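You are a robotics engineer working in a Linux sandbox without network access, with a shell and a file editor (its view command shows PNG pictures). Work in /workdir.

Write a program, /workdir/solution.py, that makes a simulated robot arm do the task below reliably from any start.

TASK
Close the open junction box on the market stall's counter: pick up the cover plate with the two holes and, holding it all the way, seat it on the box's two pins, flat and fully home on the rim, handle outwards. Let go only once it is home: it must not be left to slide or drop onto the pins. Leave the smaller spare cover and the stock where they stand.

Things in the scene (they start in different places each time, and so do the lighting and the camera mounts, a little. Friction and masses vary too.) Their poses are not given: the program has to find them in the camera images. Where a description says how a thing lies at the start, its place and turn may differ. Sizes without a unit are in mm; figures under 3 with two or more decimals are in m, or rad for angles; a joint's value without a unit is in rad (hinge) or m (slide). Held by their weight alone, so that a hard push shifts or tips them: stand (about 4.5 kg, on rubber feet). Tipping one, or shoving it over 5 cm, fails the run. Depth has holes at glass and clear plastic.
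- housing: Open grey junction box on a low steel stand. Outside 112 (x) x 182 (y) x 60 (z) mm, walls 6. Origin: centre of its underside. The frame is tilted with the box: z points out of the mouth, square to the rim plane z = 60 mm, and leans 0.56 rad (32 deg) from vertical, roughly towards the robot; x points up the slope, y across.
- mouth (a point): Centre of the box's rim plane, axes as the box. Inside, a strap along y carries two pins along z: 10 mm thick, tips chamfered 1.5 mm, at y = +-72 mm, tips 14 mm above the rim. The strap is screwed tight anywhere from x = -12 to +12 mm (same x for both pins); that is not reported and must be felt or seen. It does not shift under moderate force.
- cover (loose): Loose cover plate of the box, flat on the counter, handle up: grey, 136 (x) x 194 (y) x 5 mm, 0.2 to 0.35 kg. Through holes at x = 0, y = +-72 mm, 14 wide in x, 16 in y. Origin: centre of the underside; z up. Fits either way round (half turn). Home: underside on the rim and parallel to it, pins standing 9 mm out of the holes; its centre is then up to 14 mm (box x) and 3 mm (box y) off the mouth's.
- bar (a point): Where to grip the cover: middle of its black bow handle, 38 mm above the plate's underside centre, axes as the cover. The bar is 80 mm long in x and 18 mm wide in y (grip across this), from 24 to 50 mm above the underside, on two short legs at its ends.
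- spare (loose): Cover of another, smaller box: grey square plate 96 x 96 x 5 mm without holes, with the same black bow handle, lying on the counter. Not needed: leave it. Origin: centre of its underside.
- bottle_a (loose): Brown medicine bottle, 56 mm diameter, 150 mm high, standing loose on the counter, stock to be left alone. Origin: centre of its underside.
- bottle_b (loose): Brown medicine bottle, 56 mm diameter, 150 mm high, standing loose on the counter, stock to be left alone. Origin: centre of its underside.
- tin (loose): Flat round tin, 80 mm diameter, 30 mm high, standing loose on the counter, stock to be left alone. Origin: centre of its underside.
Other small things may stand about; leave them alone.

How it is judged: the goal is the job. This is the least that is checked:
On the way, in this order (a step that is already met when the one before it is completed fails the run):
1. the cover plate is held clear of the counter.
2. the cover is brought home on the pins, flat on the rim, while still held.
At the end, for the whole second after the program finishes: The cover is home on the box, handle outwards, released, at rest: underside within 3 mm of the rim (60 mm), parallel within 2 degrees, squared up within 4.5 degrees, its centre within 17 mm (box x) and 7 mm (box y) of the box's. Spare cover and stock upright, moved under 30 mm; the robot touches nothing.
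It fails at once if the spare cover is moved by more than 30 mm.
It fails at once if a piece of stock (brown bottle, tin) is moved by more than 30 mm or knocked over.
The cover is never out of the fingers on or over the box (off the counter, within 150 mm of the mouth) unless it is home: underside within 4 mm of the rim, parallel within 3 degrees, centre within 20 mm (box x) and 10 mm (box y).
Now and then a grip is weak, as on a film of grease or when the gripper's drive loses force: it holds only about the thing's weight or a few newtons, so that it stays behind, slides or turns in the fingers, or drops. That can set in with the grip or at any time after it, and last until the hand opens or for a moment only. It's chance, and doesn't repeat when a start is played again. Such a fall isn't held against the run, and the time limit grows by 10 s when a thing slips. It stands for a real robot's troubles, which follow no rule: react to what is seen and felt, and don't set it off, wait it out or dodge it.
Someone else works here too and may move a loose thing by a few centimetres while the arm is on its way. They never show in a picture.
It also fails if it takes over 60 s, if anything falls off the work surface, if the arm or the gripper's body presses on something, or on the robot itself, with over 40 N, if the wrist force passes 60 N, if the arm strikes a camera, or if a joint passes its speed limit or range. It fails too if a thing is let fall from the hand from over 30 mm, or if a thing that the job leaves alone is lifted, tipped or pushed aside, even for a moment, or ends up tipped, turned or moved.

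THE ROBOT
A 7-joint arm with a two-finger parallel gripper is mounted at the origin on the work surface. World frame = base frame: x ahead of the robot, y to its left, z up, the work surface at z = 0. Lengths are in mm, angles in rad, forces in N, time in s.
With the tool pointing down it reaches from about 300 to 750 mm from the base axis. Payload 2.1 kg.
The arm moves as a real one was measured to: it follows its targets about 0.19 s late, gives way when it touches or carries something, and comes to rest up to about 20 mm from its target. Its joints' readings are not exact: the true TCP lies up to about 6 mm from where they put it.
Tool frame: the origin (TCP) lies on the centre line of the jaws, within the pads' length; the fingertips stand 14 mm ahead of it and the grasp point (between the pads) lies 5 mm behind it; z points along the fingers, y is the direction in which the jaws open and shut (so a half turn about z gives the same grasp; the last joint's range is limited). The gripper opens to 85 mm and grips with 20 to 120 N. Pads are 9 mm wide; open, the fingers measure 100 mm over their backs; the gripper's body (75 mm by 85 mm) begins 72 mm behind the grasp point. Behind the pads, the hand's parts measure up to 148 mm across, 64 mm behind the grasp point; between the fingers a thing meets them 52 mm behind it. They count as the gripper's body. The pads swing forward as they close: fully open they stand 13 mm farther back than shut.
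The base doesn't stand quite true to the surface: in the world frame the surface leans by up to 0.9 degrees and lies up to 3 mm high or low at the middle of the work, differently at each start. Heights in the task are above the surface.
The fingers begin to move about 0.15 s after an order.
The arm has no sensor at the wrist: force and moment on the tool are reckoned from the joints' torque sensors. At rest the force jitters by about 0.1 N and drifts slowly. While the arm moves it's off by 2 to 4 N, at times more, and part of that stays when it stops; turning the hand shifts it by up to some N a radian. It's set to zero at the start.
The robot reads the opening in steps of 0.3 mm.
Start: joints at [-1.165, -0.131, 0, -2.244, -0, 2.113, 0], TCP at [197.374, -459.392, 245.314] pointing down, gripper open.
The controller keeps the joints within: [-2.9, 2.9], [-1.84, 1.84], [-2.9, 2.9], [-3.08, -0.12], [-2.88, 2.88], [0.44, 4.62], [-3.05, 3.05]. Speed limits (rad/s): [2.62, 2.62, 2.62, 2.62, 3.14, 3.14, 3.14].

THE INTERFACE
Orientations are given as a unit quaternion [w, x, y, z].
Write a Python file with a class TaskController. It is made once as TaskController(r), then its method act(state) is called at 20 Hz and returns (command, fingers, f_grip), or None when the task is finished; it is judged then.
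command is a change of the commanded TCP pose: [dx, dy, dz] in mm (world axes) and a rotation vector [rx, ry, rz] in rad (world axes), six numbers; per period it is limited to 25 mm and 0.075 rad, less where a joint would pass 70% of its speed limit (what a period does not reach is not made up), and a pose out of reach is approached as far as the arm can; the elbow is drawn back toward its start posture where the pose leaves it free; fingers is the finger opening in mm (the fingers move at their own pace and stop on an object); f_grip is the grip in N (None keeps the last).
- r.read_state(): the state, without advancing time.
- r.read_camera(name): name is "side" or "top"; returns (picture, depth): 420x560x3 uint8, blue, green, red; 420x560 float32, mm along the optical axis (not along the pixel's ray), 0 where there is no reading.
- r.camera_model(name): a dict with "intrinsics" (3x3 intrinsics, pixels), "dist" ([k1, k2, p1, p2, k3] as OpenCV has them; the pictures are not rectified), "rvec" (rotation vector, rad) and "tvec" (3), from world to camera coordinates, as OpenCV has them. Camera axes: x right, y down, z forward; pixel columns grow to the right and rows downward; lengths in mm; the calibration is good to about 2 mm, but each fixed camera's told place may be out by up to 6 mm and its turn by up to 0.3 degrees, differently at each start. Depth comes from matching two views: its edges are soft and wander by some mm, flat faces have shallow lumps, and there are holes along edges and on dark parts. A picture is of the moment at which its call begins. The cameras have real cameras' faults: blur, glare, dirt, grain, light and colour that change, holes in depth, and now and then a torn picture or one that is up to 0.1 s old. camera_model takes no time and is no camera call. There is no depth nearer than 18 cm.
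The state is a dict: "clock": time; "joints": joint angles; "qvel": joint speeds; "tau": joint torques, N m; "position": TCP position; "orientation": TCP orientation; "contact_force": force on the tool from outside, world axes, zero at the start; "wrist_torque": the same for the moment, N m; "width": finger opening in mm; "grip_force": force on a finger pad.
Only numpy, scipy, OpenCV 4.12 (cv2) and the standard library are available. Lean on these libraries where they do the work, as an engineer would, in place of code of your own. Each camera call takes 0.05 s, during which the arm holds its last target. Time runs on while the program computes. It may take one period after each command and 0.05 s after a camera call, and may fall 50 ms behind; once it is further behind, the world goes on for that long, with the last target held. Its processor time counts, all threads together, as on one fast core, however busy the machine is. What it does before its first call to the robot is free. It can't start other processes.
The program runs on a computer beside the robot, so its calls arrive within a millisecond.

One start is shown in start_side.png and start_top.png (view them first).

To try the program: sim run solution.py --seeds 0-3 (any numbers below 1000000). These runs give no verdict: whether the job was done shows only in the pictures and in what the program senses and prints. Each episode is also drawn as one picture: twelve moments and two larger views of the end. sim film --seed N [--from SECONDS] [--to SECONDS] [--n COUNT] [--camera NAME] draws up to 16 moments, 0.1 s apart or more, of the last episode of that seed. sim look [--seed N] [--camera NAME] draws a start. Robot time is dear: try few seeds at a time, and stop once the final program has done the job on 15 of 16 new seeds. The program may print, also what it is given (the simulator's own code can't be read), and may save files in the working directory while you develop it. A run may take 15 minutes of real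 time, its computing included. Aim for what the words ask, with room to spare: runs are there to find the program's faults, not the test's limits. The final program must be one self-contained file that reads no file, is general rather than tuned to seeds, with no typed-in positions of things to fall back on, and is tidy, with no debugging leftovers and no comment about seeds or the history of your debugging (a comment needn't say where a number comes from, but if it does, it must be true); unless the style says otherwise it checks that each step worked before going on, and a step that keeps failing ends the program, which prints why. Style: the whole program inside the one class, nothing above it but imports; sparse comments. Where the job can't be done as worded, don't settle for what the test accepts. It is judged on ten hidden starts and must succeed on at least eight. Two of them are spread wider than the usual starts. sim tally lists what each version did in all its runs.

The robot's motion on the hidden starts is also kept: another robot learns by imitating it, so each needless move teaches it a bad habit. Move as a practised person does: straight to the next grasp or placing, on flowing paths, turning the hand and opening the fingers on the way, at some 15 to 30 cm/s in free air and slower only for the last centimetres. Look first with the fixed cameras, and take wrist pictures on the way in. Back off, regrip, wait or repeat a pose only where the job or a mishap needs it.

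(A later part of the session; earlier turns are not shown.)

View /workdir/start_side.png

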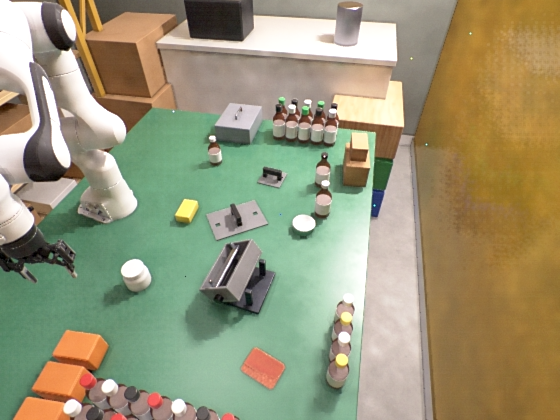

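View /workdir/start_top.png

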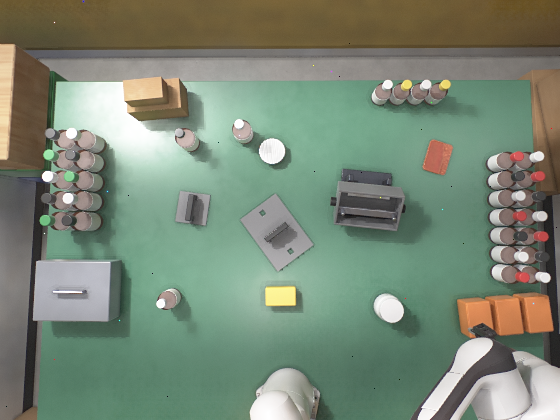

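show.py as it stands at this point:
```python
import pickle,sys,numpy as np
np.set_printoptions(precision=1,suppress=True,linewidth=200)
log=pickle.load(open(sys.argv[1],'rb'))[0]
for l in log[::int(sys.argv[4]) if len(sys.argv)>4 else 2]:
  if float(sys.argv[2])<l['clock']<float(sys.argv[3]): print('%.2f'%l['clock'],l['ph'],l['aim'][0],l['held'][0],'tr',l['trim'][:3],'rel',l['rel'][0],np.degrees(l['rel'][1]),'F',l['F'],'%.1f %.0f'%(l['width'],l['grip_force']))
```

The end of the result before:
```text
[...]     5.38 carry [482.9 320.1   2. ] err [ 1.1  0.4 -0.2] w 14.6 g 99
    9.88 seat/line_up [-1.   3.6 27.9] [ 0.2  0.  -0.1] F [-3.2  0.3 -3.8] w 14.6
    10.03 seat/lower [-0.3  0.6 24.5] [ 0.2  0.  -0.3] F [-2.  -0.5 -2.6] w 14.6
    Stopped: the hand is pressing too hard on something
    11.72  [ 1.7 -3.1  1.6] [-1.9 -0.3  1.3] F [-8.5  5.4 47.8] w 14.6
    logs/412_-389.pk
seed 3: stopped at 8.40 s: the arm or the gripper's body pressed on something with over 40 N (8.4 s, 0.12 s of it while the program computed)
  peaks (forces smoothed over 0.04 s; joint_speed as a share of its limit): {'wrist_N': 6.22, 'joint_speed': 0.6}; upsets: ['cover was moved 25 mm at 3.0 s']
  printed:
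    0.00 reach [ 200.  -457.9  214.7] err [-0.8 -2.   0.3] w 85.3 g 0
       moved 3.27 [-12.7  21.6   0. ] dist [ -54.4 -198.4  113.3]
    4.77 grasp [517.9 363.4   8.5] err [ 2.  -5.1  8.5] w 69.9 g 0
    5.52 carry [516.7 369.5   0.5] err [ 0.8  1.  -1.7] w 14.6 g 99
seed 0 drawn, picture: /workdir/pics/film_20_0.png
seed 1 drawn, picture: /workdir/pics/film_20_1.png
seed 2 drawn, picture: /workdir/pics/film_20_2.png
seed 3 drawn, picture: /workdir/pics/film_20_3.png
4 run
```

```bash
cd /workdir; python3 show.py logs/412_-389.pk 9.5 13 1; python3 show.py logs/572_-377.pk 10 15 2; sim film --seed 3 --from 7 --to 8.4 --n 6
```

View /workdir/pics/film_20_3.png

```text
9.53 carry [ 398.2 -381.2  123.4] [ 392.6 -379.5  133.8] tr [ 8.7 -4.4  9.8] rel [ 0.8 -1.5 42.5] [-0.4  0.   0.2] F [-1.6 -3.1 -2.5] 14.6 99
9.57 carry [ 399.3 -381.9  121.1] [ 394.1 -380.   132.4] tr [ 7.8 -6.2 10.2] rel [ 1.3 -1.1 40.4] [-0.2 -0.1  0.2] F [-2.1 -2.5 -0.7] 14.6 99
9.62 carry [ 400.1 -382.4  119.8] [ 395.7 -379.5  130.5] tr [ 7.2 -8.  10.4] rel [ 1.2  0.2 38.3] [-0.  -0.1  0.2] F [-1.5 -0.3  0.2] 14.6 99
9.68 carry [ 400.8 -382.8  118.4] [ 397.2 -378.   128.1] tr [ 6.9 -9.9 11.2] rel [ 0.4  2.2 35.9] [ 0.2 -0.   0.1] F [-1.6  0.6 -0.9] 14.6 99
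9.78 carry [ 401.6 -383.3  117. ] [ 399.5 -377.1  123.4] tr [  6.3 -10.9  12.2] rel [-0.8  4.2 31.2] [ 0.4  0.1 -0.1] F [-2.1 -0.2 -1.9] 14.6 99
9.82 carry [ 402.1 -383.6  116.1] [ 400.1 -377.5  121.8] tr [  6.7 -10.7  11.8] rel [-1.1  4.2 29.4] [ 0.3  0.  -0.1] F [-2.7  0.2 -2. ] 14.6 99
9.88 seat/line_up [ 402.1 -383.6  116.1] [ 400.5 -378.4  120.5] tr [  6.9 -10.5  11.4] rel [-1.   3.6 27.9] [ 0.2  0.  -0.1] F [-3.2  0.3 -3.8] 14.6 99
9.93 seat/line_up [ 402.1 -383.6  116.1] [ 400.8 -379.7  119.6] tr [ 7.  -9.9 11.2] rel [-0.8  2.6 26.6] [ 0.2 -0.  -0.2] F [-3.3 -1.1 -4. ] 14.6 99
10.03 seat/lower [ 403.6 -384.6  113.1] [ 401.  -382.2  118. ] tr [ 7.1 -8.9 11.5] rel [-0.3  0.6 24.5] [ 0.2  0.  -0.3] F [-2.  -0.5 -2.6] 14.6 99
10.07 seat/lower [ 404.4 -385.   111.6] [ 401.3 -383.1  117.7] tr [ 6.8 -9.  11.1] rel [ 0.1  0.1 23.8] [ 0.2  0.  -0.4] F [-2.3 -0.2 -3.6] 14.6 99
10.12 seat/lower [ 405.2 -385.5  110.1] [ 401.5 -383.6  117.6] tr [ 6.6 -8.9 11. ] rel [ 0.4 -0.3 23.5] [ 0.2  0.  -0.4] F [-1.8 -0.1 -3.8] 14.6 99
10.18 seat/lower [ 405.8 -385.9  109.1] [ 401.8 -384.3  117.1] tr [ 6.7 -8.3 10.9] rel [ 0.7 -0.7 22.8] [ 0.2 -0.  -0.4] F [-1.9 -0.3 -3.2] 14.6 99
10.22 seat/lower [ 406.3 -386.2  108.2] [ 402.2 -385.1  116.2] tr [ 7.1 -7.9 10.9] rel [ 0.8 -1.2 21.7] [ 0.1 -0.1 -0.3] F [-1.1 -0.5 -3.1] 14.6 99
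10.28 seat/lower [ 407.  -386.6  106.9] [ 402.6 -385.5  114.8] tr [ 7.2 -8.4 11.2] rel [ 0.6 -1.3 20.2] [ 0.  -0.1 -0.3] F [-2.2 -0.5 -3.8] 14.6 99
10.32 seat/lower [ 407.7 -387.   105.6] [ 403.2 -385.3  113.2] tr [ 7.3 -9.2 11.5] rel [ 0.1 -0.8 18.6] [ 0.  -0.1 -0.3] F [-1.4 -0.3 -4. ] 14.6 99
10.38 seat/lower [ 408.4 -387.4  104.3] [ 403.9 -384.7  111.6] tr [  7.1 -10.1  11.7] rel [-0.5  0.  17.1] [ 0.   0.  -0.2] F [-1.9 -0.8 -3.3] 14.6 99
10.43 seat/lower [ 409.  -387.8  103.1] [ 404.7 -384.4  110.3] tr [  7.  -10.4  11.7] rel [-0.8  0.7 15.7] [ 0.1  0.1 -0.1] F [-1.4 -0.4 -3.3] 14.6 99
10.47 seat/lower [ 409.6 -388.2  101.9] [ 405.4 -384.7  109.1] tr [ 7.  -9.8 11.5] rel [-0.8  0.8 14.3] [ 0.   0.1 -0.1] F [-2.8 -0.9 -3.5] 14.6 99
10.53 seat/lower [ 410.2 -388.6  100.8] [ 406.  -385.5  108.2] tr [ 7.  -9.  11.3] rel [-0.5  0.4 13. ] [-0.1  0.1 -0.1] F [-2.3 -1.1 -2.5] 14.6 99
10.57 seat/lower [ 410.8 -388.9   99.8] [ 406.5 -386.6  107.3] tr [ 7.3 -8.2 11.2] rel [-0.1 -0.3 11.7] [-0.2  0.  -0.1] F [-2.1 -1.5 -3.2] 14.6 99
10.62 seat/lower [ 411.3 -389.2   98.7] [ 406.9 -387.5  106.4] tr [ 7.5 -8.1 11.2] rel [ 0.1 -0.9 10.6] [-0.3  0.  -0. ] F [-1.3 -0.5 -3.2] 14.6 99
10.68 seat/lower [ 411.8 -389.5   97.8] [ 407.1 -388.1  105.5] tr [ 7.5 -8.1 11.2] rel [ 0.  -1.2  9.4] [-0.3  0.1 -0. ] F [-1.2  1.4 -2.3] 14.6 99
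10.72 seat/lower [ 412.3 -389.8   97. ] [ 407.4 -388.4  104.5] tr [ 7.5 -8.1 11.2] rel [-0.1 -1.4  8.4] [-0.4  0.1 -0. ] F [-1.1  1.3 -3.1] 14.6 99
10.78 seat/lower [ 412.7 -390.1   96.2] [ 407.7 -388.6  103.6] tr [ 7.5 -8.1 11.2] rel [-0.3 -1.4  7.5] [-0.4  0.2  0.1] F [-0.7  0.4 -3. ] 14.6 99
10.82 seat/lower [ 413.1 -390.3   95.4] [ 408.  -388.8  102.8] tr [ 7.5 -8.1 11.2] rel [-0.4 -1.4  6.6] [-0.4  0.2  0.1] F [-1.2 -0.9 -3.1] 14.6 99
10.88 seat/lower [ 413.5 -390.6   94.7] [ 408.2 -389.1  102. ] tr [ 7.5 -8.1 11.2] rel [-0.6 -1.5  5.8] [-0.5  0.2  0.2] F [-2.  -0.9 -3.5] 14.6 99
10.93 seat/lower [ 413.9 -390.8   94. ] [ 408.6 -389.2  101.3] tr [ 7.5 -8.1 11.2] rel [-0.6 -1.4  5. ] [-0.5  0.2  0.3] F [-1.  -1.4 -4.1] 14.6 99
10.97 seat/lower [ 414.2 -391.    93.4] [ 408.9 -389.5  100.6] tr [ 7.5 -8.1 11.2] rel [-0.7 -1.5  4.2] [-0.5  0.2  0.3] F [-0.8 -1.3 -2. ] 14.6 99
11.03 seat/lower [ 414.5 -391.2   92.8] [ 409.1 -389.9  100.2] tr [ 7.5 -8.1 11.2] rel [-0.5 -1.7  3.6] [-0.6  0.2  0.3] F [-1.1 -2.1  3.3] 14.6 100
11.07 seat/lower [ 414.8 -391.3   92.4] [ 409.5 -390.4   99.8] tr [ 7.5 -8.1 11.2] rel [-0.3 -1.9  3. ] [-0.6  0.2  0.3] F [-1.9 -0.6  8. ] 14.6 101
11.12 seat/lower [ 414.9 -391.4   92.1] [ 409.6 -390.7   99.7] tr [ 7.5 -8.1 11.2] rel [-0.1 -2.1  2.8] [-0.7  0.1  0.4] F [-9.7  5.1 42.6] 14.6 105
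11.18 seat/lower [ 414.9 -391.4   92.1] [ 409.6 -390.8   99.7] tr [ 7.5 -8.1 11.2] rel [-0.  -2.3  2.7] [-0.9  0.1  0.5] F [-8.9  4.9 39. ] 14.6 104
11.22 seat/lower [ 414.9 -391.4   92.1] [ 409.6 -390.9   99.7] tr [ 7.5 -8.1 11.2] rel [-0.  -2.3  2.7] [-1.   0.   0.7] F [-9.4  4.8 42.7] 14.6 105
11.28 seat/lower [ 414.9 -391.4   92.1] [ 409.5 -391.    99.7] tr [ 7.5 -8.1 11.2] rel [-0.  -2.4  2.7] [-1.1  0.   0.8] F [-9.5  5.4 43.5] 14.6 105
11.32 seat/lower [ 414.9 -391.4   92.1] [ 409.5 -391.    99.7] tr [ 7.5 -8.1 11.2] rel [-0.  -2.5  2.7] [-1.2  0.1  0.9] F [-9.   4.4 42.4] 14.6 105
11.38 seat/lower [ 415.7 -391.9   90.6] [ 409.5 -391.1   99.7] tr [ 7.5 -8.1 11.2] rel [-0.1 -2.5  2.7] [-1.3  0.1  1. ] F [-9.2  4.5 42.6] 14.6 105
11.43 seat/lower [ 416.5 -392.4   89.1] [ 409.4 -391.1   99.7] tr [ 7.5 -8.1 11.2] rel [-0.1 -2.6  2.7] [-1.3  0.1  1. ] F [-9.3  4.5 43.1] 14.6 105
11.47 seat/lower [ 416.7 -392.5   88.7] [ 409.4 -391.1   99.6] tr [ 7.5 -8.1 11.2] rel [-0.1 -2.6  2.7] [-1.3  0.1  1.1] F [-9.4  5.3 45.9] 14.6 105
11.53 seat/lower [ 416.8 -392.5   88.6] [ 409.5 -391.3   99.6] tr [ 7.5 -8.1 11.2] rel [ 0.  -2.7  2.6] [-1.4  0.1  1.1] F [-8.2  5.2 43.4] 14.6 105
11.57 seat/lower [ 416.9 -392.6   88.3] [ 409.9 -391.6   99.6] tr [ 7.5 -8.1 11.2] rel [ 0.4 -2.8  2.3] [-1.5 -0.   1.2] F [-9.5  5.7 45.8] 14.6 105
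11.62 seat/lower [ 417.1 -392.7   88.1] [ 410.4 -392.1   99.7] tr [ 7.5 -8.1 11.2] rel [ 1. -3.  2.] [-1.6 -0.2  1.2] F [-9.3  6.1 46.1] 14.6 106
11.68 seat/lower [ 417.2 -392.8   87.9] [ 410.7 -392.4   99.7] tr [ 7.5 -8.1 11.2] rel [ 1.4 -3.   1.7] [-1.8 -0.3  1.2] F [-9.   4.7 46.2] 14.6 106
11.72  [ 417.2 -392.8   87.8] [ 410.9 -392.6   99.7] tr [ 7.5 -8.1 11.2] rel [ 1.7 -3.1  1.6] [-1.9 -0.3  1.3] F [-8.5  5.4 47.8] 14.6 107
10.07 carry [ 555.2 -365.4  135.1] [ 550.9 -357.3  139.5] tr [ 11.5 -13.   13. ] rel [-4.5  4.3 47.3] [-0.2  0.5  0.2] F [-5.6 -0.9 -4.7] 15.0 98
10.17 carry [ 558.1 -367.3  129.6] [ 550.9 -364.   138.9] tr [ 12.2 -11.   10. ] rel [-1.7 -1.2 44.8] [-0.2  0.2  0. ] F [-4.5 -0.8 -4.8] 15.0 98
10.32 carry [ 560.4 -368.9  125.1] [ 555.  -365.4  137.8] tr [ 10.4 -15.    7.5] rel [ 1.2 -0.2 41.7] [ 0.1 -0.  -0.2] F [-3.7 -2.8 -3.8] 15.0 98
10.42 carry [ 561.9 -369.9  122.4] [ 558.3 -363.6  134. ] tr [  9.3 -17.8   7.9] rel [ 0.8  3.3 37.6] [ 0.3 -0.  -0.1] F [-4.9 -1.2 -3.2] 15.0 98
10.57 carry [ 562.9 -370.5  120.4] [ 560.7 -365.8  125.2] tr [ 10.1 -16.1  11.6] rel [-1.2  2.7 28.4] [ 0.1 -0.   0.1] F [-4.8 -1.4 -3.8] 15.0 98
10.67 seat/line_up [ 562.9 -370.5  120.4] [ 560.4 -369.6  120.6] tr [ 11.3 -14.1  13.1] rel [-2.1 -0.6 23.5] [-0.   0.1 -0.1] F [-3.6 -1.7 -4.5] 15.0 98
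10.82 seat/line_up [ 562.9 -370.5  120.4] [ 562.1 -372.3  119.9] tr [  9.4 -13.1  11.4] rel [ 0.  -1.9 21.3] [ 0.1  0.  -0.3] F [-4.5 -2.2 -2.6] 15.0 98
10.92 seat/line_up [ 562.9 -370.5  120.4] [ 563.9 -372.1  121.3] tr [  8.2 -13.   10.8] rel [ 1.9 -0.7 21.8] [ 0.2 -0.1 -0.3] F [-5.4 -0.9 -3.2] 15.0 98
11.07 seat/line_up [ 562.9 -370.5  120.4] [ 564.4 -371.6  121.5] tr [  7.8 -12.3  11.2] rel [ 2.1  0.  21.9] [ 0.2 -0.1  0.1] F [-6.1 -1.7 -4.4] 15.0 98
11.17 seat/line_up [ 562.9 -370.5  120.4] [ 564.7 -371.3  121.5] tr [  6.7 -12.   10.7] rel [ 2.2  0.4 21.9] [ 0.1 -0.1  0.3] F [-6.7 -2.7 -4.9] 15.0 98
11.32 seat/line_up [ 562.9 -370.5  120.4] [ 565.5 -370.6  121.7] tr [  4.5 -12.3   9.8] rel [ 2.5  1.4 21.9] [-0.  -0.1  0.3] F [-7.2 -3.1 -4.9] 15.0 98
11.42 seat/line_up [ 562.9 -370.5  120.4] [ 565.5 -370.6  121.6] tr [  3.8 -11.7   9.4] rel [ 2.5  1.4 21.8] [-0.1 -0.1  0.2] F [-7.3 -2.9 -4.6] 15.0 98
11.57 seat/line_up [ 562.9 -370.5  120.4] [ 563.9 -372.2  120.7] tr [ 4.5 -9.6  9.9] rel [ 1.6 -0.8 21.3] [-0.1 -0.   0.2] F [-6.8 -1.6 -4.9] 15.0 98
11.67 seat/line_up [ 562.9 -370.5  120.4] [ 562.8 -372.9  120.1] tr [ 4.5 -8.8 10.3] rel [ 0.9 -2.  21. ] [-0.2  0.   0.1] F [-6.1 -2.  -4. ] 15.0 98
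11.82 seat/lower [ 563.6 -371.1  119. ] [ 563.1 -371.6  119.3] tr [  4.6 -10.4   8.8] rel [ 0.1 -0.8 20.6] [-0.1  0.   0. ] F [-5.3 -1.2 -4.7] 15.0 98
11.92 seat/lower [ 565.2 -372.1  116. ] [ 563.8 -370.4  119.2] tr [  3.3 -10.5  10.1] rel [-0.1  0.6 20.5] [-0.1  0.   0. ] F [-4.4 -0.3 -5.3] 15.0 98
12.02 seat/lower [ 566.7 -373.1  113. ] [ 564.2 -369.9  118.9] tr [  3.4 -10.7  10.3] rel [-0.2  1.3 20.3] [ 0.1  0.  -0. ] F [-4.5 -1.4 -6. ] 15.0 98
12.12 seat/lower [ 567.8 -373.8  111. ] [ 563.8 -370.6  118.4] tr [  4.2 -10.   10.4] rel [-0.4  0.5 19.8] [ 0.1  0.  -0. ] F [-4.2 -0.8 -5. ] 15.0 98
12.22 seat/lower [ 568.4 -374.2  109.8] [ 563.2 -371.8  116.9] tr [ 5.5 -9.8 11. ] rel [-1.1 -0.8 18.5] [ 0.  0. -0.] F [-5.3 -1.4 -4.9] 15.0 98
12.32 seat/lower [ 569.3 -374.9  108.1] [ 563.1 -371.9  114.4] tr [  6.6 -11.1  12.1] rel [-2.4 -1.  16.4] [-0.1  0.1 -0. ] F [-6.3 -0.7 -3.4] 15.0 98
12.42 seat/lower [ 570.  -375.3  106.7] [ 563.9 -371.3  112.7] tr [  6.7 -12.   12.4] rel [-3.  -0.1 14.8] [-0. -0. -0.] F [-6.2 -2.3 -2. ] 15.0 98
12.52 seat/lower [ 570.4 -375.6  105.9] [ 565.4 -371.6  112.5] tr [  6.5 -12.1  12.3] rel [-1.9  0.5 13.9] [-0.  -0.1 -0. ] F [-4.8 -0.6 -3.9] 15.0 98
12.62 seat/lower [ 571.  -376.   104.8] [ 566.2 -372.5  111.7] tr [  7.5 -12.   12.8] rel [-1.4  0.3 12.5] [-0.  -0.1  0. ] F [-5.  -0.7 -3.7] 15.0 98
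12.72 seat/lower [ 571.7 -376.5  103.4] [ 566.5 -373.4  110.2] tr [  8.4 -12.3  13.4] rel [-1.6 -0.3 10.9] [-0.1 -0.   0. ] F [-5.3 -0.6 -4.1] 15.0 98
12.82 seat/lower [ 572.4 -376.9  102.2] [ 567.2 -373.9  109. ] tr [  8.6 -12.5  13.5] rel [-1.4 -0.4  9.4] [-0.1  0.  -0. ] F [-4.9  0.4 -4. ] 15.0 98
12.92 seat/lower [ 573.  -377.3  100.9] [ 568.5 -374.3  108.1] tr [  8.6 -12.5  13.5] rel [-0.8  0.   8. ] [-0.   0.1  0. ] F [-4.4 -1.7 -3.9] 15.0 98
13.02 seat/lower [ 573.7 -377.8   99.7] [ 569.7 -374.7  107.2] tr [  8.6 -12.5  13.5] rel [-0.3  0.3  6.5] [0.  0.1 0. ] F [-3.5 -1.6 -4.6] 15.0 98
13.12 seat/lower [ 574.3 -378.2   98.4] [ 570.5 -375.2  106. ] tr [  8.6 -12.5  13.5] rel [-0.1  0.4  5. ] [0.  0.1 0. ] F [-4.  -1.  -3.5] 15.0 98
13.22 seat/lower [ 575.  -378.7   97.2] [ 571.1 -375.6  104.7] tr [  8.6 -12.5  13.5] rel [-0.1  0.4  3.5] [0.  0.2 0. ] F [-4.1 -1.6 -4. ] 15.0 98
13.32 seat/lower [ 575.6 -379.1   95.9] [ 571.7 -376.   103.4] tr [  8.6 -12.5  13.5] rel [-0.2  0.3  2.1] [0.  0.2 0. ] F [-4.8 -3.5 -3.5] 15.0 98
13.42 seat/lower [ 575.8 -379.2   95.6] [ 572.2 -376.4  103.3] tr [  8.6 -12.5  13.5] rel [0.3 0.3 1.6] [0.  0.1 0. ] F [-6.5 -3.2 -0.8] 15.0 99
13.52 seat/lower [ 575.8 -379.2   95.5] [ 572.4 -376.5  103.4] tr [  8.6 -12.5  13.5] rel [0.5 0.4 1.6] [0.  0.1 0. ] F [-7.7 -3.1  1.5] 15.0 99
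13.62 seat/lower [ 575.8 -379.2   95.5] [ 572.5 -376.6  103.5] tr [  8.6 -12.5  13.5] rel [0.6 0.4 1.6] [0.  0.1 0. ] F [-7.8 -3.2  2.3] 15.0 99
13.72 seat/lower [ 577.4 -380.3   92.6] [ 572.5 -376.6  103.5] tr [  8.6 -12.5  13.5] rel [0.7 0.3 1.6] [0.  0.1 0. ] F [-7.8 -3.3  2.4] 15.0 99
13.82 seat/lower [ 577.6 -380.4   92.1] [ 572.6 -376.6  103.5] tr [  8.6 -12.5  13.5] rel [0.7 0.4 1.6] [0.  0.1 0. ] F [-7.9 -3.2  3.2] 15.0 99
13.92 seat/lower [ 577.6 -380.4   92.1] [ 572.7 -376.6  103.5] tr [  8.6 -12.5  13.5] rel [0.8 0.4 1.5] [0.  0.1 0. ] F [-8.5 -3.1  5.2] 15.0 99
14.02 release/let_go [ 572.7 -376.7  103.6] [ 572.7 -376.7  103.6] tr [0. 0. 0.] rel [0.9 0.4 1.5] [0.  0.1 0. ] F [-8.9 -2.9  5.8] 15.0 99
14.17 release/let_go [ 572.7 -376.7  103.6] [ 572.8 -376.7  103.6] tr [0. 0. 0.] rel [0.9 0.5 1.5] [0.  0.1 0. ] F [-8.5 -3.7  6. ] 15.0 99
14.27 release/let_go [ 572.7 -376.7  103.6] [ 572.7 -375.9  103.2] tr [0. 0. 0.] rel [0.3 1.  1.5] [0.  0.1 0.1] F [-5.7 -4.3  3.8] 15.0 99
14.37 release/let_go [ 572.7 -376.7  103.6] [ 572.5 -374.6  102.7] tr [0. 0. 0.] rel [-0.7  2.   1.5] [0.1 0.2 0.1] F [-5.  -3.8  2.9] 15.0 99
14.47 release/let_go [ 572.7 -376.7  103.6] [ 572.4 -372.7  101.4] tr [0. 0. 0.] rel [-2.4  3.5  1. ] [0.1 0.3 0.2] F [-3.1 -3.2 -1.1] 28.5 0
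14.57 release/let_go [ 572.7 -376.7  103.6] [ 573.  -371.3  101.2] tr [0. 0. 0.] rel [-2.7  5.   0.9] [0.1 0.4 0.2] F [-3.7 -3.8 -0.8] 43.5 0
14.67 release/withdraw [ 568.2 -377.5  102.7] [ 569.9 -378.5   99.7] tr [-0.6 -0.1  0.6] rel [-2.3 -2.6 -1.1] [-0.4  0.2  0.5] F [-3.6 -3.4 -1.5] 58.5 0
14.77 release/withdraw [ 564.6 -375.   109.9] [ 570.3 -377.6   99.5] tr [-2.3 -0.7  3.3] rel [-2.6 -1.7 -1.2] [-0.4  0.2  0.5] F [-3.5 -2.9 -1.5] 69.9 0
14.87 release/withdraw [ 558.1 -370.5  122.6] [ 570.9 -375.    99.2] tr [-6.  -2.3  9. ] rel [-3.5  0.8 -0.9] [-0.3  0.3  0.6] F [-2.8 -2.9 -2. ] 69.9 0
14.97 release/withdraw [ 550.4 -365.2  137.7] [ 570.1 -373.3  103.4] tr [-10.   -0.4  12.7] rel [-2.6  1.7  3.5] [-0.4  0.1  0.7] F [-4.  -1.8 -2.5] 69.9 0
picture: /workdir/pics/part_0_3.png
```

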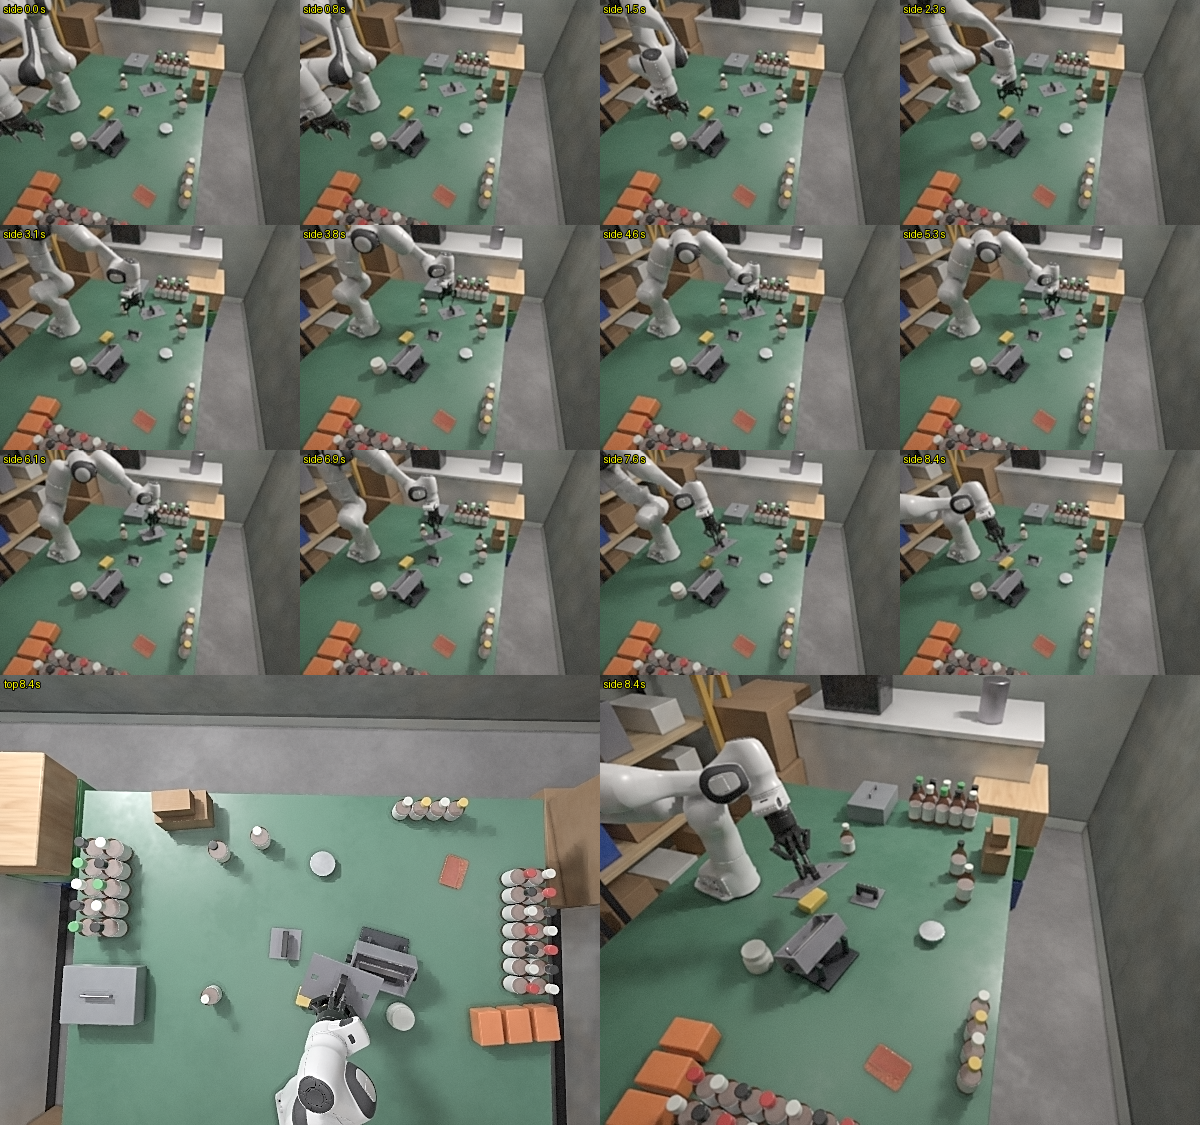

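```bash
cd /workdir; cat > fk.py <<'E'
import numpy as np
from scipy.spatial.transform import Rotation
A=[0,0,0,.0825,-.0825,0,.088];Dd=[.333,0,.316,0,.384,0,0];AL=np.array([0,-1,1,1,-1,1,1])*np.pi/2
def frames(q):
    T=np.eye(4);o=[]
    for a,d,al,t in zip(A,Dd,AL,q):
        c,s,ca,sa=np.cos(t),np.sin(t),np.cos(al),np.sin(al)
        T=T@np.array([[c,-s,0,a*1e3],[s*ca,c*ca,-sa,-d*1e3*sa],[s*sa,c*sa,ca,d*1e3*ca],[0,0,0,1]]);o.append(T)
    return o
if __name__=='__main__':
  np.set_printoptions(precision=2,suppress=True,linewidth=200)
  T=frames([-1.165,-.131,0,-2.244,0,2.113,0])[-1];print(T,np.linalg.inv(T)@[197.374,-459.392,245.314,1])
  import pickle
  log=pickle.load(open('logs/412_-389.pk','rb'))[0]
  for l in log:
    if 10.8<l['clock']<11.5: print('%.2f'%l['clock'],l['joints'],l['tau'],l['contact_force'],l['wrist_torque'],l['cmd'] and l['cmd'][0][:3])
  for f in('412_-389','596_-188','572_-377'):
    log=pickle.load(open('logs/%s.pk'%f,'rb'))[0];l=min(log,key=lambda l:l['joints'][3]);print(l['clock'],l['joints'],frames(l['joints'])[4][:3,3])
E
python3 fk.py; sim film --seed 2 --from 10.8 --to 11.7 --n 4
```

View /workdir/pics/film_20_2.png

```text
[[   0.39   -0.92   -0.    197.38]
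 [  -0.92   -0.39    0.   -459.4 ]
 [  -0.      0.     -1.    529.58]
 [   0.      0.      0.      1.  ]] [ -0.01   0.   284.27   1.  ]
10.82 [ 0.99 -0.18 -1.75 -2.66  0.36  3.25 -0.64] [ 0.36  6.69  3.99 20.46 -1.56  4.74 -0.13] [ 0.1  -1.05 -3.26] [0.72 1.07 0.09] [ 0.4  -0.23 -0.75]
10.88 [ 1.   -0.18 -1.77 -2.66  0.35  3.25 -0.64] [ 0.44  7.33  4.08 20.84 -1.63  4.85 -0.12] [-0.33 -0.78 -4.05] [0.76 1.02 0.05] [ 0.38 -0.22 -0.71]
10.93 [ 1.02 -0.18 -1.79 -2.66  0.35  3.25 -0.64] [ 0.38  7.75  4.01 20.32 -1.49  4.85 -0.08] [ 0.47 -1.84 -4.01] [0.79 1.05 0.16] [ 0.37 -0.21 -0.68]
10.97 [ 1.04 -0.18 -1.8  -2.66  0.35  3.25 -0.64] [ 0.28  8.02  3.9  20.08 -1.48  4.73 -0.03] [-0.34 -1.33 -2.1 ] [0.82 1.08 0.21] [ 0.35 -0.2  -0.65]
11.03 [ 1.05 -0.18 -1.82 -2.66  0.35  3.26 -0.64] [ 0.87  8.29  4.14 19.68 -1.5   4.61  0.  ] [-3.44 -0.45  2.19] [1.25 0.99 0.55] [ 0.29 -0.17 -0.54]
11.07 [ 1.06 -0.18 -1.83 -2.66  0.35  3.26 -0.64] [ 0.46  8.56  3.46 19.77 -1.3   4.6  -0.05] [-5.38  2.48  5.8 ] [1.6  1.02 0.74] [ 0.26 -0.15 -0.47]
11.12 [ 1.07 -0.18 -1.84 -2.66  0.35  3.26 -0.64] [ 0.9   8.21  2.56 19.99 -1.3   4.3   0.07] [-23.9   20.03  31.06] [3.89 2.25 1.49] [ 0.12 -0.07 -0.23]
11.18 [ 1.08 -0.18 -1.84 -2.66  0.35  3.27 -0.64] [ 0.63  8.12  1.96 20.16 -1.18  4.34  0.12] [-21.78  18.55  28.39] [3.71 2.04 1.39] [ 0. -0. -0.]
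11.22 [ 1.09 -0.18 -1.85 -2.66  0.35  3.27 -0.64] [ 0.91  7.92  2.2  20.01 -1.18  4.19  0.09] [-23.92  19.66  31.24] [3.95 2.05 1.42] [ 0.01 -0.01 -0.02]
11.28 [ 1.09 -0.17 -1.86 -2.66  0.35  3.27 -0.64] [ 0.51  7.82  1.84 20.04 -1.06  4.15  0.15] [-23.99  20.43  31.92] [3.96 2.04 1.36] [ 0.   -0.   -0.01]
11.32 [ 1.1  -0.17 -1.86 -2.66  0.35  3.27 -0.64] [ 0.77  7.89  2.09 19.8  -1.09  4.22  0.21] [-23.67  19.08  31.19] [3.99 1.95 1.37] [-0.  0.  0.]
11.38 [ 1.1  -0.17 -1.86 -2.66  0.35  3.27 -0.64] [ 0.91  8.    2.11 19.83 -1.09  4.25  0.19] [-23.89  19.24  31.25] [4.05 1.89 1.37] [ 0.8  -0.47 -1.48]
11.43 [ 1.1  -0.17 -1.86 -2.66  0.35  3.27 -0.64] [ 0.92  8.02  2.09 19.93 -1.09  4.2   0.12] [-24.19  19.53  31.66] [4.08 1.86 1.36] [ 0.8  -0.47 -1.48]
11.47 [ 1.11 -0.17 -1.87 -2.66  0.35  3.27 -0.64] [ 1.36  8.01  1.75 19.92 -1.16  4.24  0.14] [-25.13  20.93  33.97] [4.36 1.8  1.52] [ 0.25 -0.14 -0.46]
8.125 [-0.38 -0.62 -0.15 -3.02 -0.09  2.9  -0.16] [ 175.63 -104.13  409.27]
7.8833 [ 0.09 -0.24 -0.23 -2.68  0.16  2.91 -0.39] [312.48 -45.8  417.87]
2.0167 [-0.76 -0.46  0.37 -2.65  0.2   2.22  0.69] [ 281.55 -102.84  485.26]
picture: /workdir/pics/part_1_2.png
```

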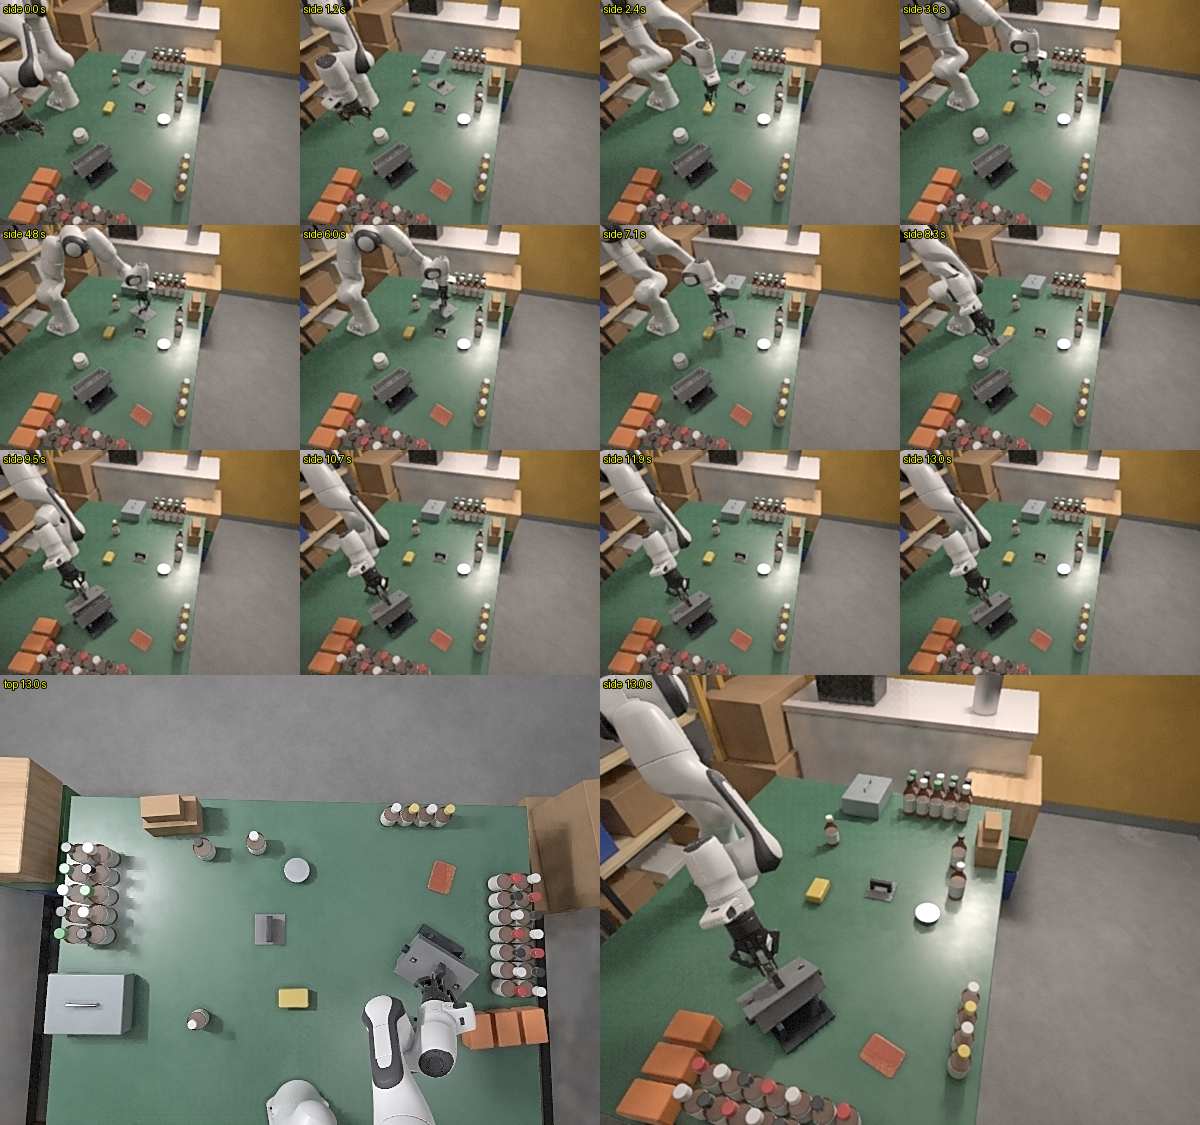

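```bash
cd /workdir; cat > ik.py <<'E'
from fk import *
import pickle
np.set_printoptions(precision=2,suppress=True,linewidth=200)
Q0=np.array([-1.165,-.131,0,-2.244,0,2.113,0])
def fkj(q):
    F=frames(q);p=F[-1][:3,3]+284.27*F[-1][:3,2]
    J=np.array([np.r_[np.cross(T[:3,2],p-T[:3,3])/1e3,T[:3,2]] for T in F]).T
    return p,Rotation.from_matrix(F[-1][:3,:3]),J
def roll(cmds,g,its=2,q=Q0,ref=Q0):
    q=q.copy();p,R,_=fkj(q);out=[]
    for c in cmds:
        p=p+c[:3];R=Rotation.from_rotvec(c[3:])*R
        for i in range(its):
            a,B,J=fkj(q);e=np.r_[(p-a)/1e3,(R*B.inv()).as_rotvec()];Ji=J.T@np.linalg.inv(J@J.T+1e-5*np.eye(6))
            q=q+Ji@e+(np.eye(7)-Ji@J)@(ref-q)*(g if i==0 else 0)
        out.append(q)
    return np.array(out)
if __name__=='__main__':
  for f in('412_-389','596_-188','572_-377'):
    log=pickle.load(open('logs/%s.pk'%f,'rb'))[0][:-1];cm=[l['cmd'][0] for l in log];Q=np.array([l['joints'] for l in log])
    for g in(0,.005,.01,.02,.04,.08,.15,.3):
        S=roll(cm,g);print(f,g,np.sqrt(((S[:-4]-Q[4:])**2).mean(0)))
    for l in log[::12]:print('%.1f'%l['clock'],l['held'][0].round(),l['joints'],'%.3f'%np.linalg.svd(fkj(l['joints'])[2])[1][-1])
E
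python3 ik.py
```

```text
412_-389 0 [0.62 0.12 0.68 0.09 0.56 0.08 0.44]
412_-389 0.005 [0.63 0.12 0.69 0.09 0.56 0.08 0.44]
412_-389 0.01 [0.63 0.12 0.69 0.09 0.55 0.08 0.44]
412_-389 0.02 [0.64 0.12 0.7  0.09 0.54 0.08 0.43]
412_-389 0.04 [0.66 0.12 0.71 0.09 0.53 0.07 0.42]
412_-389 0.08 [0.71 0.12 0.76 0.09 0.51 0.07 0.41]
412_-389 0.15 [0.78 0.12 0.82 0.09 0.5  0.07 0.4 ]
412_-389 0.3 [0.82 0.12 0.87 0.09 0.5  0.07 0.41]
0.0 [ 198. -456.  217.] [-1.16 -0.13  0.   -2.25 -0.    2.11  0.  ] 0.208
0.9 [ 223. -407.  206.] [-1.12 -0.2   0.05 -2.35  0.01  2.13  0.05] 0.215
1.5 [ 303. -269.  183.] [-0.9  -0.39  0.16 -2.58  0.07  2.2   0.04] 0.216
2.1 [ 386. -134.  160.] [-0.59 -0.36  0.26 -2.62  0.12  2.28 -0.17] 0.206
2.7 [432.  22. 131.] [-0.3  -0.24  0.34 -2.58  0.12  2.35 -0.41] 0.196
3.4 [438. 192. 103.] [-0.03 -0.05  0.44 -2.46  0.05  2.42 -0.51] 0.177
4.1 [483. 311.  63.] [ 0.17  0.3   0.4  -2.14 -0.15  2.43 -0.4 ] 0.184
4.7 [483. 318.   7.] [ 0.29  0.41  0.29 -2.13 -0.19  2.53 -0.38] 0.194
5.3 [483. 320.   2.] [ 0.34  0.42  0.24 -2.13 -0.17  2.54 -0.38] 0.196
5.9 [486. 319.  30.] [ 0.36  0.36  0.22 -2.12 -0.11  2.49 -0.44] 0.196
6.6 [452. 182. 114.] [ 0.3  -0.09  0.09 -2.5  -0.    2.5  -0.48] 0.220
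7.2 [427.  33. 142.] [ 0.07 -0.44  0.01 -2.85 -0.04  2.68 -0.28] 0.181
7.9 [ 399. -133.  165.] [-0.27 -0.62 -0.09 -3.02 -0.08  2.84 -0.16] 0.143
8.6 [ 373. -304.  184.] [-0.44 -0.47 -0.35 -2.89 -0.08  2.96 -0.22] 0.139
9.4 [ 390. -373.  136.] [ 0.04 -0.19 -0.84 -2.73  0.25  3.13 -0.52] 0.040
10.1 [ 402. -384.  118.] [ 0.62 -0.18 -1.4  -2.69  0.36  3.21 -0.63] 0.032
10.7 [ 407. -388.  105.] [ 0.95 -0.18 -1.72 -2.67  0.36  3.25 -0.64] 0.034
11.3 [ 409. -391.  100.] [ 1.1  -0.17 -1.86 -2.66  0.35  3.27 -0.64] 0.035
596_-188 0 [0.42 0.06 0.43 0.04 0.2  0.05 0.13]
596_-188 0.005 [0.43 0.06 0.44 0.04 0.2  0.05 0.13]
596_-188 0.01 [0.45 0.06 0.46 0.04 0.2  0.06 0.13]
596_-188 0.02 [0.51 0.06 0.52 0.04 0.22 0.07 0.15]
596_-188 0.04 [0.71 0.07 0.7  0.06 0.34 0.08 0.25]
596_-188 0.08 [0.75 0.09 0.71 0.06 0.54 0.09 0.41]
596_-188 0.15 [0.78 0.09 0.73 0.06 0.64 0.1  0.49]
596_-188 0.3 [0.81 0.1  0.75 0.07 0.7  0.1  0.54]
0.0 [ 194. -458.  206.] [-1.16 -0.13  0.   -2.25  0.    2.11 -0.  ] 0.208
0.9 [ 221. -409.  196.] [-1.12 -0.2   0.05 -2.35  0.01  2.13  0.06] 0.215
1.5 [ 297. -269.  176.] [-0.9  -0.39  0.17 -2.59  0.07  2.2   0.08] 0.215
2.1 [ 378. -133.  155.] [-0.6  -0.37  0.27 -2.62  0.12  2.26 -0.07] 0.205
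2.7 [442.  21. 130.] [-0.33 -0.19  0.37 -2.52  0.12  2.33 -0.25] 0.194
3.4 [479. 192. 105.] [-0.06  0.08  0.44 -2.3  -0.03  2.36 -0.32] 0.180
4.1 [520. 329.  57.] [ 0.19  0.44  0.39 -1.94 -0.2   2.33 -0.25] 0.176
4.7 [528. 343.   6.] [ 0.31  0.56  0.28 -1.89 -0.22  2.4  -0.23] 0.175
5.3 [526. 346.   1.] [ 0.36  0.56  0.24 -1.89 -0.18  2.42 -0.25] 0.177
5.9 [528. 349.   6.] [ 0.39  0.55  0.2  -1.89 -0.13  2.42 -0.29] 0.177
6.6 [525. 231. 113.] [ 0.32  0.17  0.1  -2.17 -0.02  2.39 -0.37] 0.202
7.2 [524.  86. 145.] [ 0.2  -0.12 -0.04 -2.53  0.04  2.69 -0.34] 0.215
7.9 [528. -68. 172.] [ 0.09 -0.24 -0.25 -2.68  0.18  2.92 -0.41] 0.118
8.7 [ 563. -180.  149.] [ 0.36 -0.02 -0.64 -2.49  0.84  2.98 -1.07] 0.056
9.4 [ 582. -189.  120.] [ 0.23  0.13 -0.49 -2.39  1.13  2.96 -1.3 ] 0.076
10.0 [ 593. -187.  104.] [ 0.1   0.19 -0.36 -2.34  1.21  2.96 -1.37] 0.082
10.6 [ 598. -189.  100.] [-0.01  0.2  -0.24 -2.33  1.27  2.99 -1.43] 0.078
11.3 [ 598. -188.  100.] [-0.08  0.2  -0.16 -2.33  1.27  3.   -1.43] 0.077
11.9 [ 593. -199.  116.] [-0.13  0.15 -0.12 -2.37  1.13  3.   -1.32] 0.077
572_-377 0 [0.48 0.08 0.48 0.04 0.36 0.06 0.27]
572_-377 0.005 [0.34 0.06 0.34 0.04 0.22 0.05 0.16]
572_-377 0.01 [0.28 0.06 0.28 0.04 0.19 0.04 0.14]
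572_-377 0.02 [0.26 0.05 0.25 0.04 0.21 0.04 0.16]
572_-377 0.04 [0.29 0.05 0.28 0.04 0.25 0.04 0.2 ]
572_-377 0.08 [0.34 0.05 0.33 0.04 0.28 0.04 0.22]
572_-377 0.15 [0.37 0.05 0.36 0.04 0.28 0.04 0.22]
572_-377 0.3 [0.39 0.05 0.38 0.04 0.29 0.04 0.22]
0.0 [ 196. -456.  214.] [-1.17 -0.13  0.   -2.25  0.    2.11  0.  ] 0.208
0.9 [ 220. -406.  204.] [-1.12 -0.21  0.05 -2.35  0.01  2.13  0.08] 0.215
1.5 [ 290. -262.  185.] [-0.95 -0.43  0.21 -2.61  0.11  2.18  0.37] 0.212
2.1 [ 368. -124.  166.] [-0.72 -0.45  0.4  -2.65  0.21  2.23  0.76] 0.193
2.7 [431.  30. 140.] [-0.51 -0.28  0.57 -2.55  0.22  2.3   1.2 ] 0.170
3.4 [457. 188. 116.] [-0.28 -0.02  0.67 -2.38  0.03  2.36  1.73] 0.144
4.1 [483. 361.  87.] [ 0.1   0.36  0.56 -2.01 -0.23  2.32  2.2 ] 0.168
4.7 [498. 428.  14.] [ 0.36  0.63  0.38 -1.76 -0.29  2.32  2.3 ] 0.162
5.3 [501. 434.   3.] [ 0.43  0.64  0.31 -1.76 -0.26  2.37  2.29] 0.164
5.9 [501. 435.  -1.] [ 0.49  0.63  0.25 -1.77 -0.2   2.38  2.25] 0.164
6.5 [507. 405.  89.] [ 0.49  0.43  0.2  -1.83 -0.12  2.26  2.14] 0.170
7.2 [501. 247. 122.] [ 0.4   0.14  0.09 -2.16 -0.13  2.31  1.85] 0.201
7.8 [510.  80. 145.] [ 0.28 -0.08 -0.04 -2.42 -0.34  2.44  1.54] 0.219
8.5 [ 512. -100.  168.] [ 0.06 -0.22 -0.2  -2.6  -0.58  2.67  1.14] 0.186
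9.2 [ 512. -247.  187.] [-0.09 -0.18 -0.41 -2.59 -0.54  2.92  0.63] 0.121
9.9 [ 551. -349.  149.] [-0.15  0.15 -0.39 -2.39  0.26  3.07 -0.19] 0.067
10.7 [ 560. -370.  121.] [-0.36  0.25 -0.18 -2.32  0.34  3.12 -0.27] 0.083
11.4 [ 566. -371.  122.] [-0.38  0.26 -0.17 -2.31  0.31  3.12 -0.25] 0.086
12.1 [ 564. -371.  118.] [-0.43  0.26 -0.12 -2.31  0.28  3.13 -0.23] 0.088
12.7 [ 566. -373.  110.] [-0.47  0.29 -0.09 -2.3   0.24  3.14 -0.19] 0.094
13.3 [ 572. -376.  103.] [-0.5   0.32 -0.07 -2.28  0.2   3.15 -0.17] 0.102
13.9 [ 573. -377.  104.] [-0.51  0.32 -0.05 -2.28  0.17  3.15 -0.14] 0.104
14.6 [ 573. -371.  101.] [-0.52  0.32 -0.05 -2.28  0.14  3.15 -0.11] 0.105
15.2 [ 558. -370.  132.] [-0.48  0.21 -0.09 -2.34  0.07  3.1  -0.06] 0.088
```

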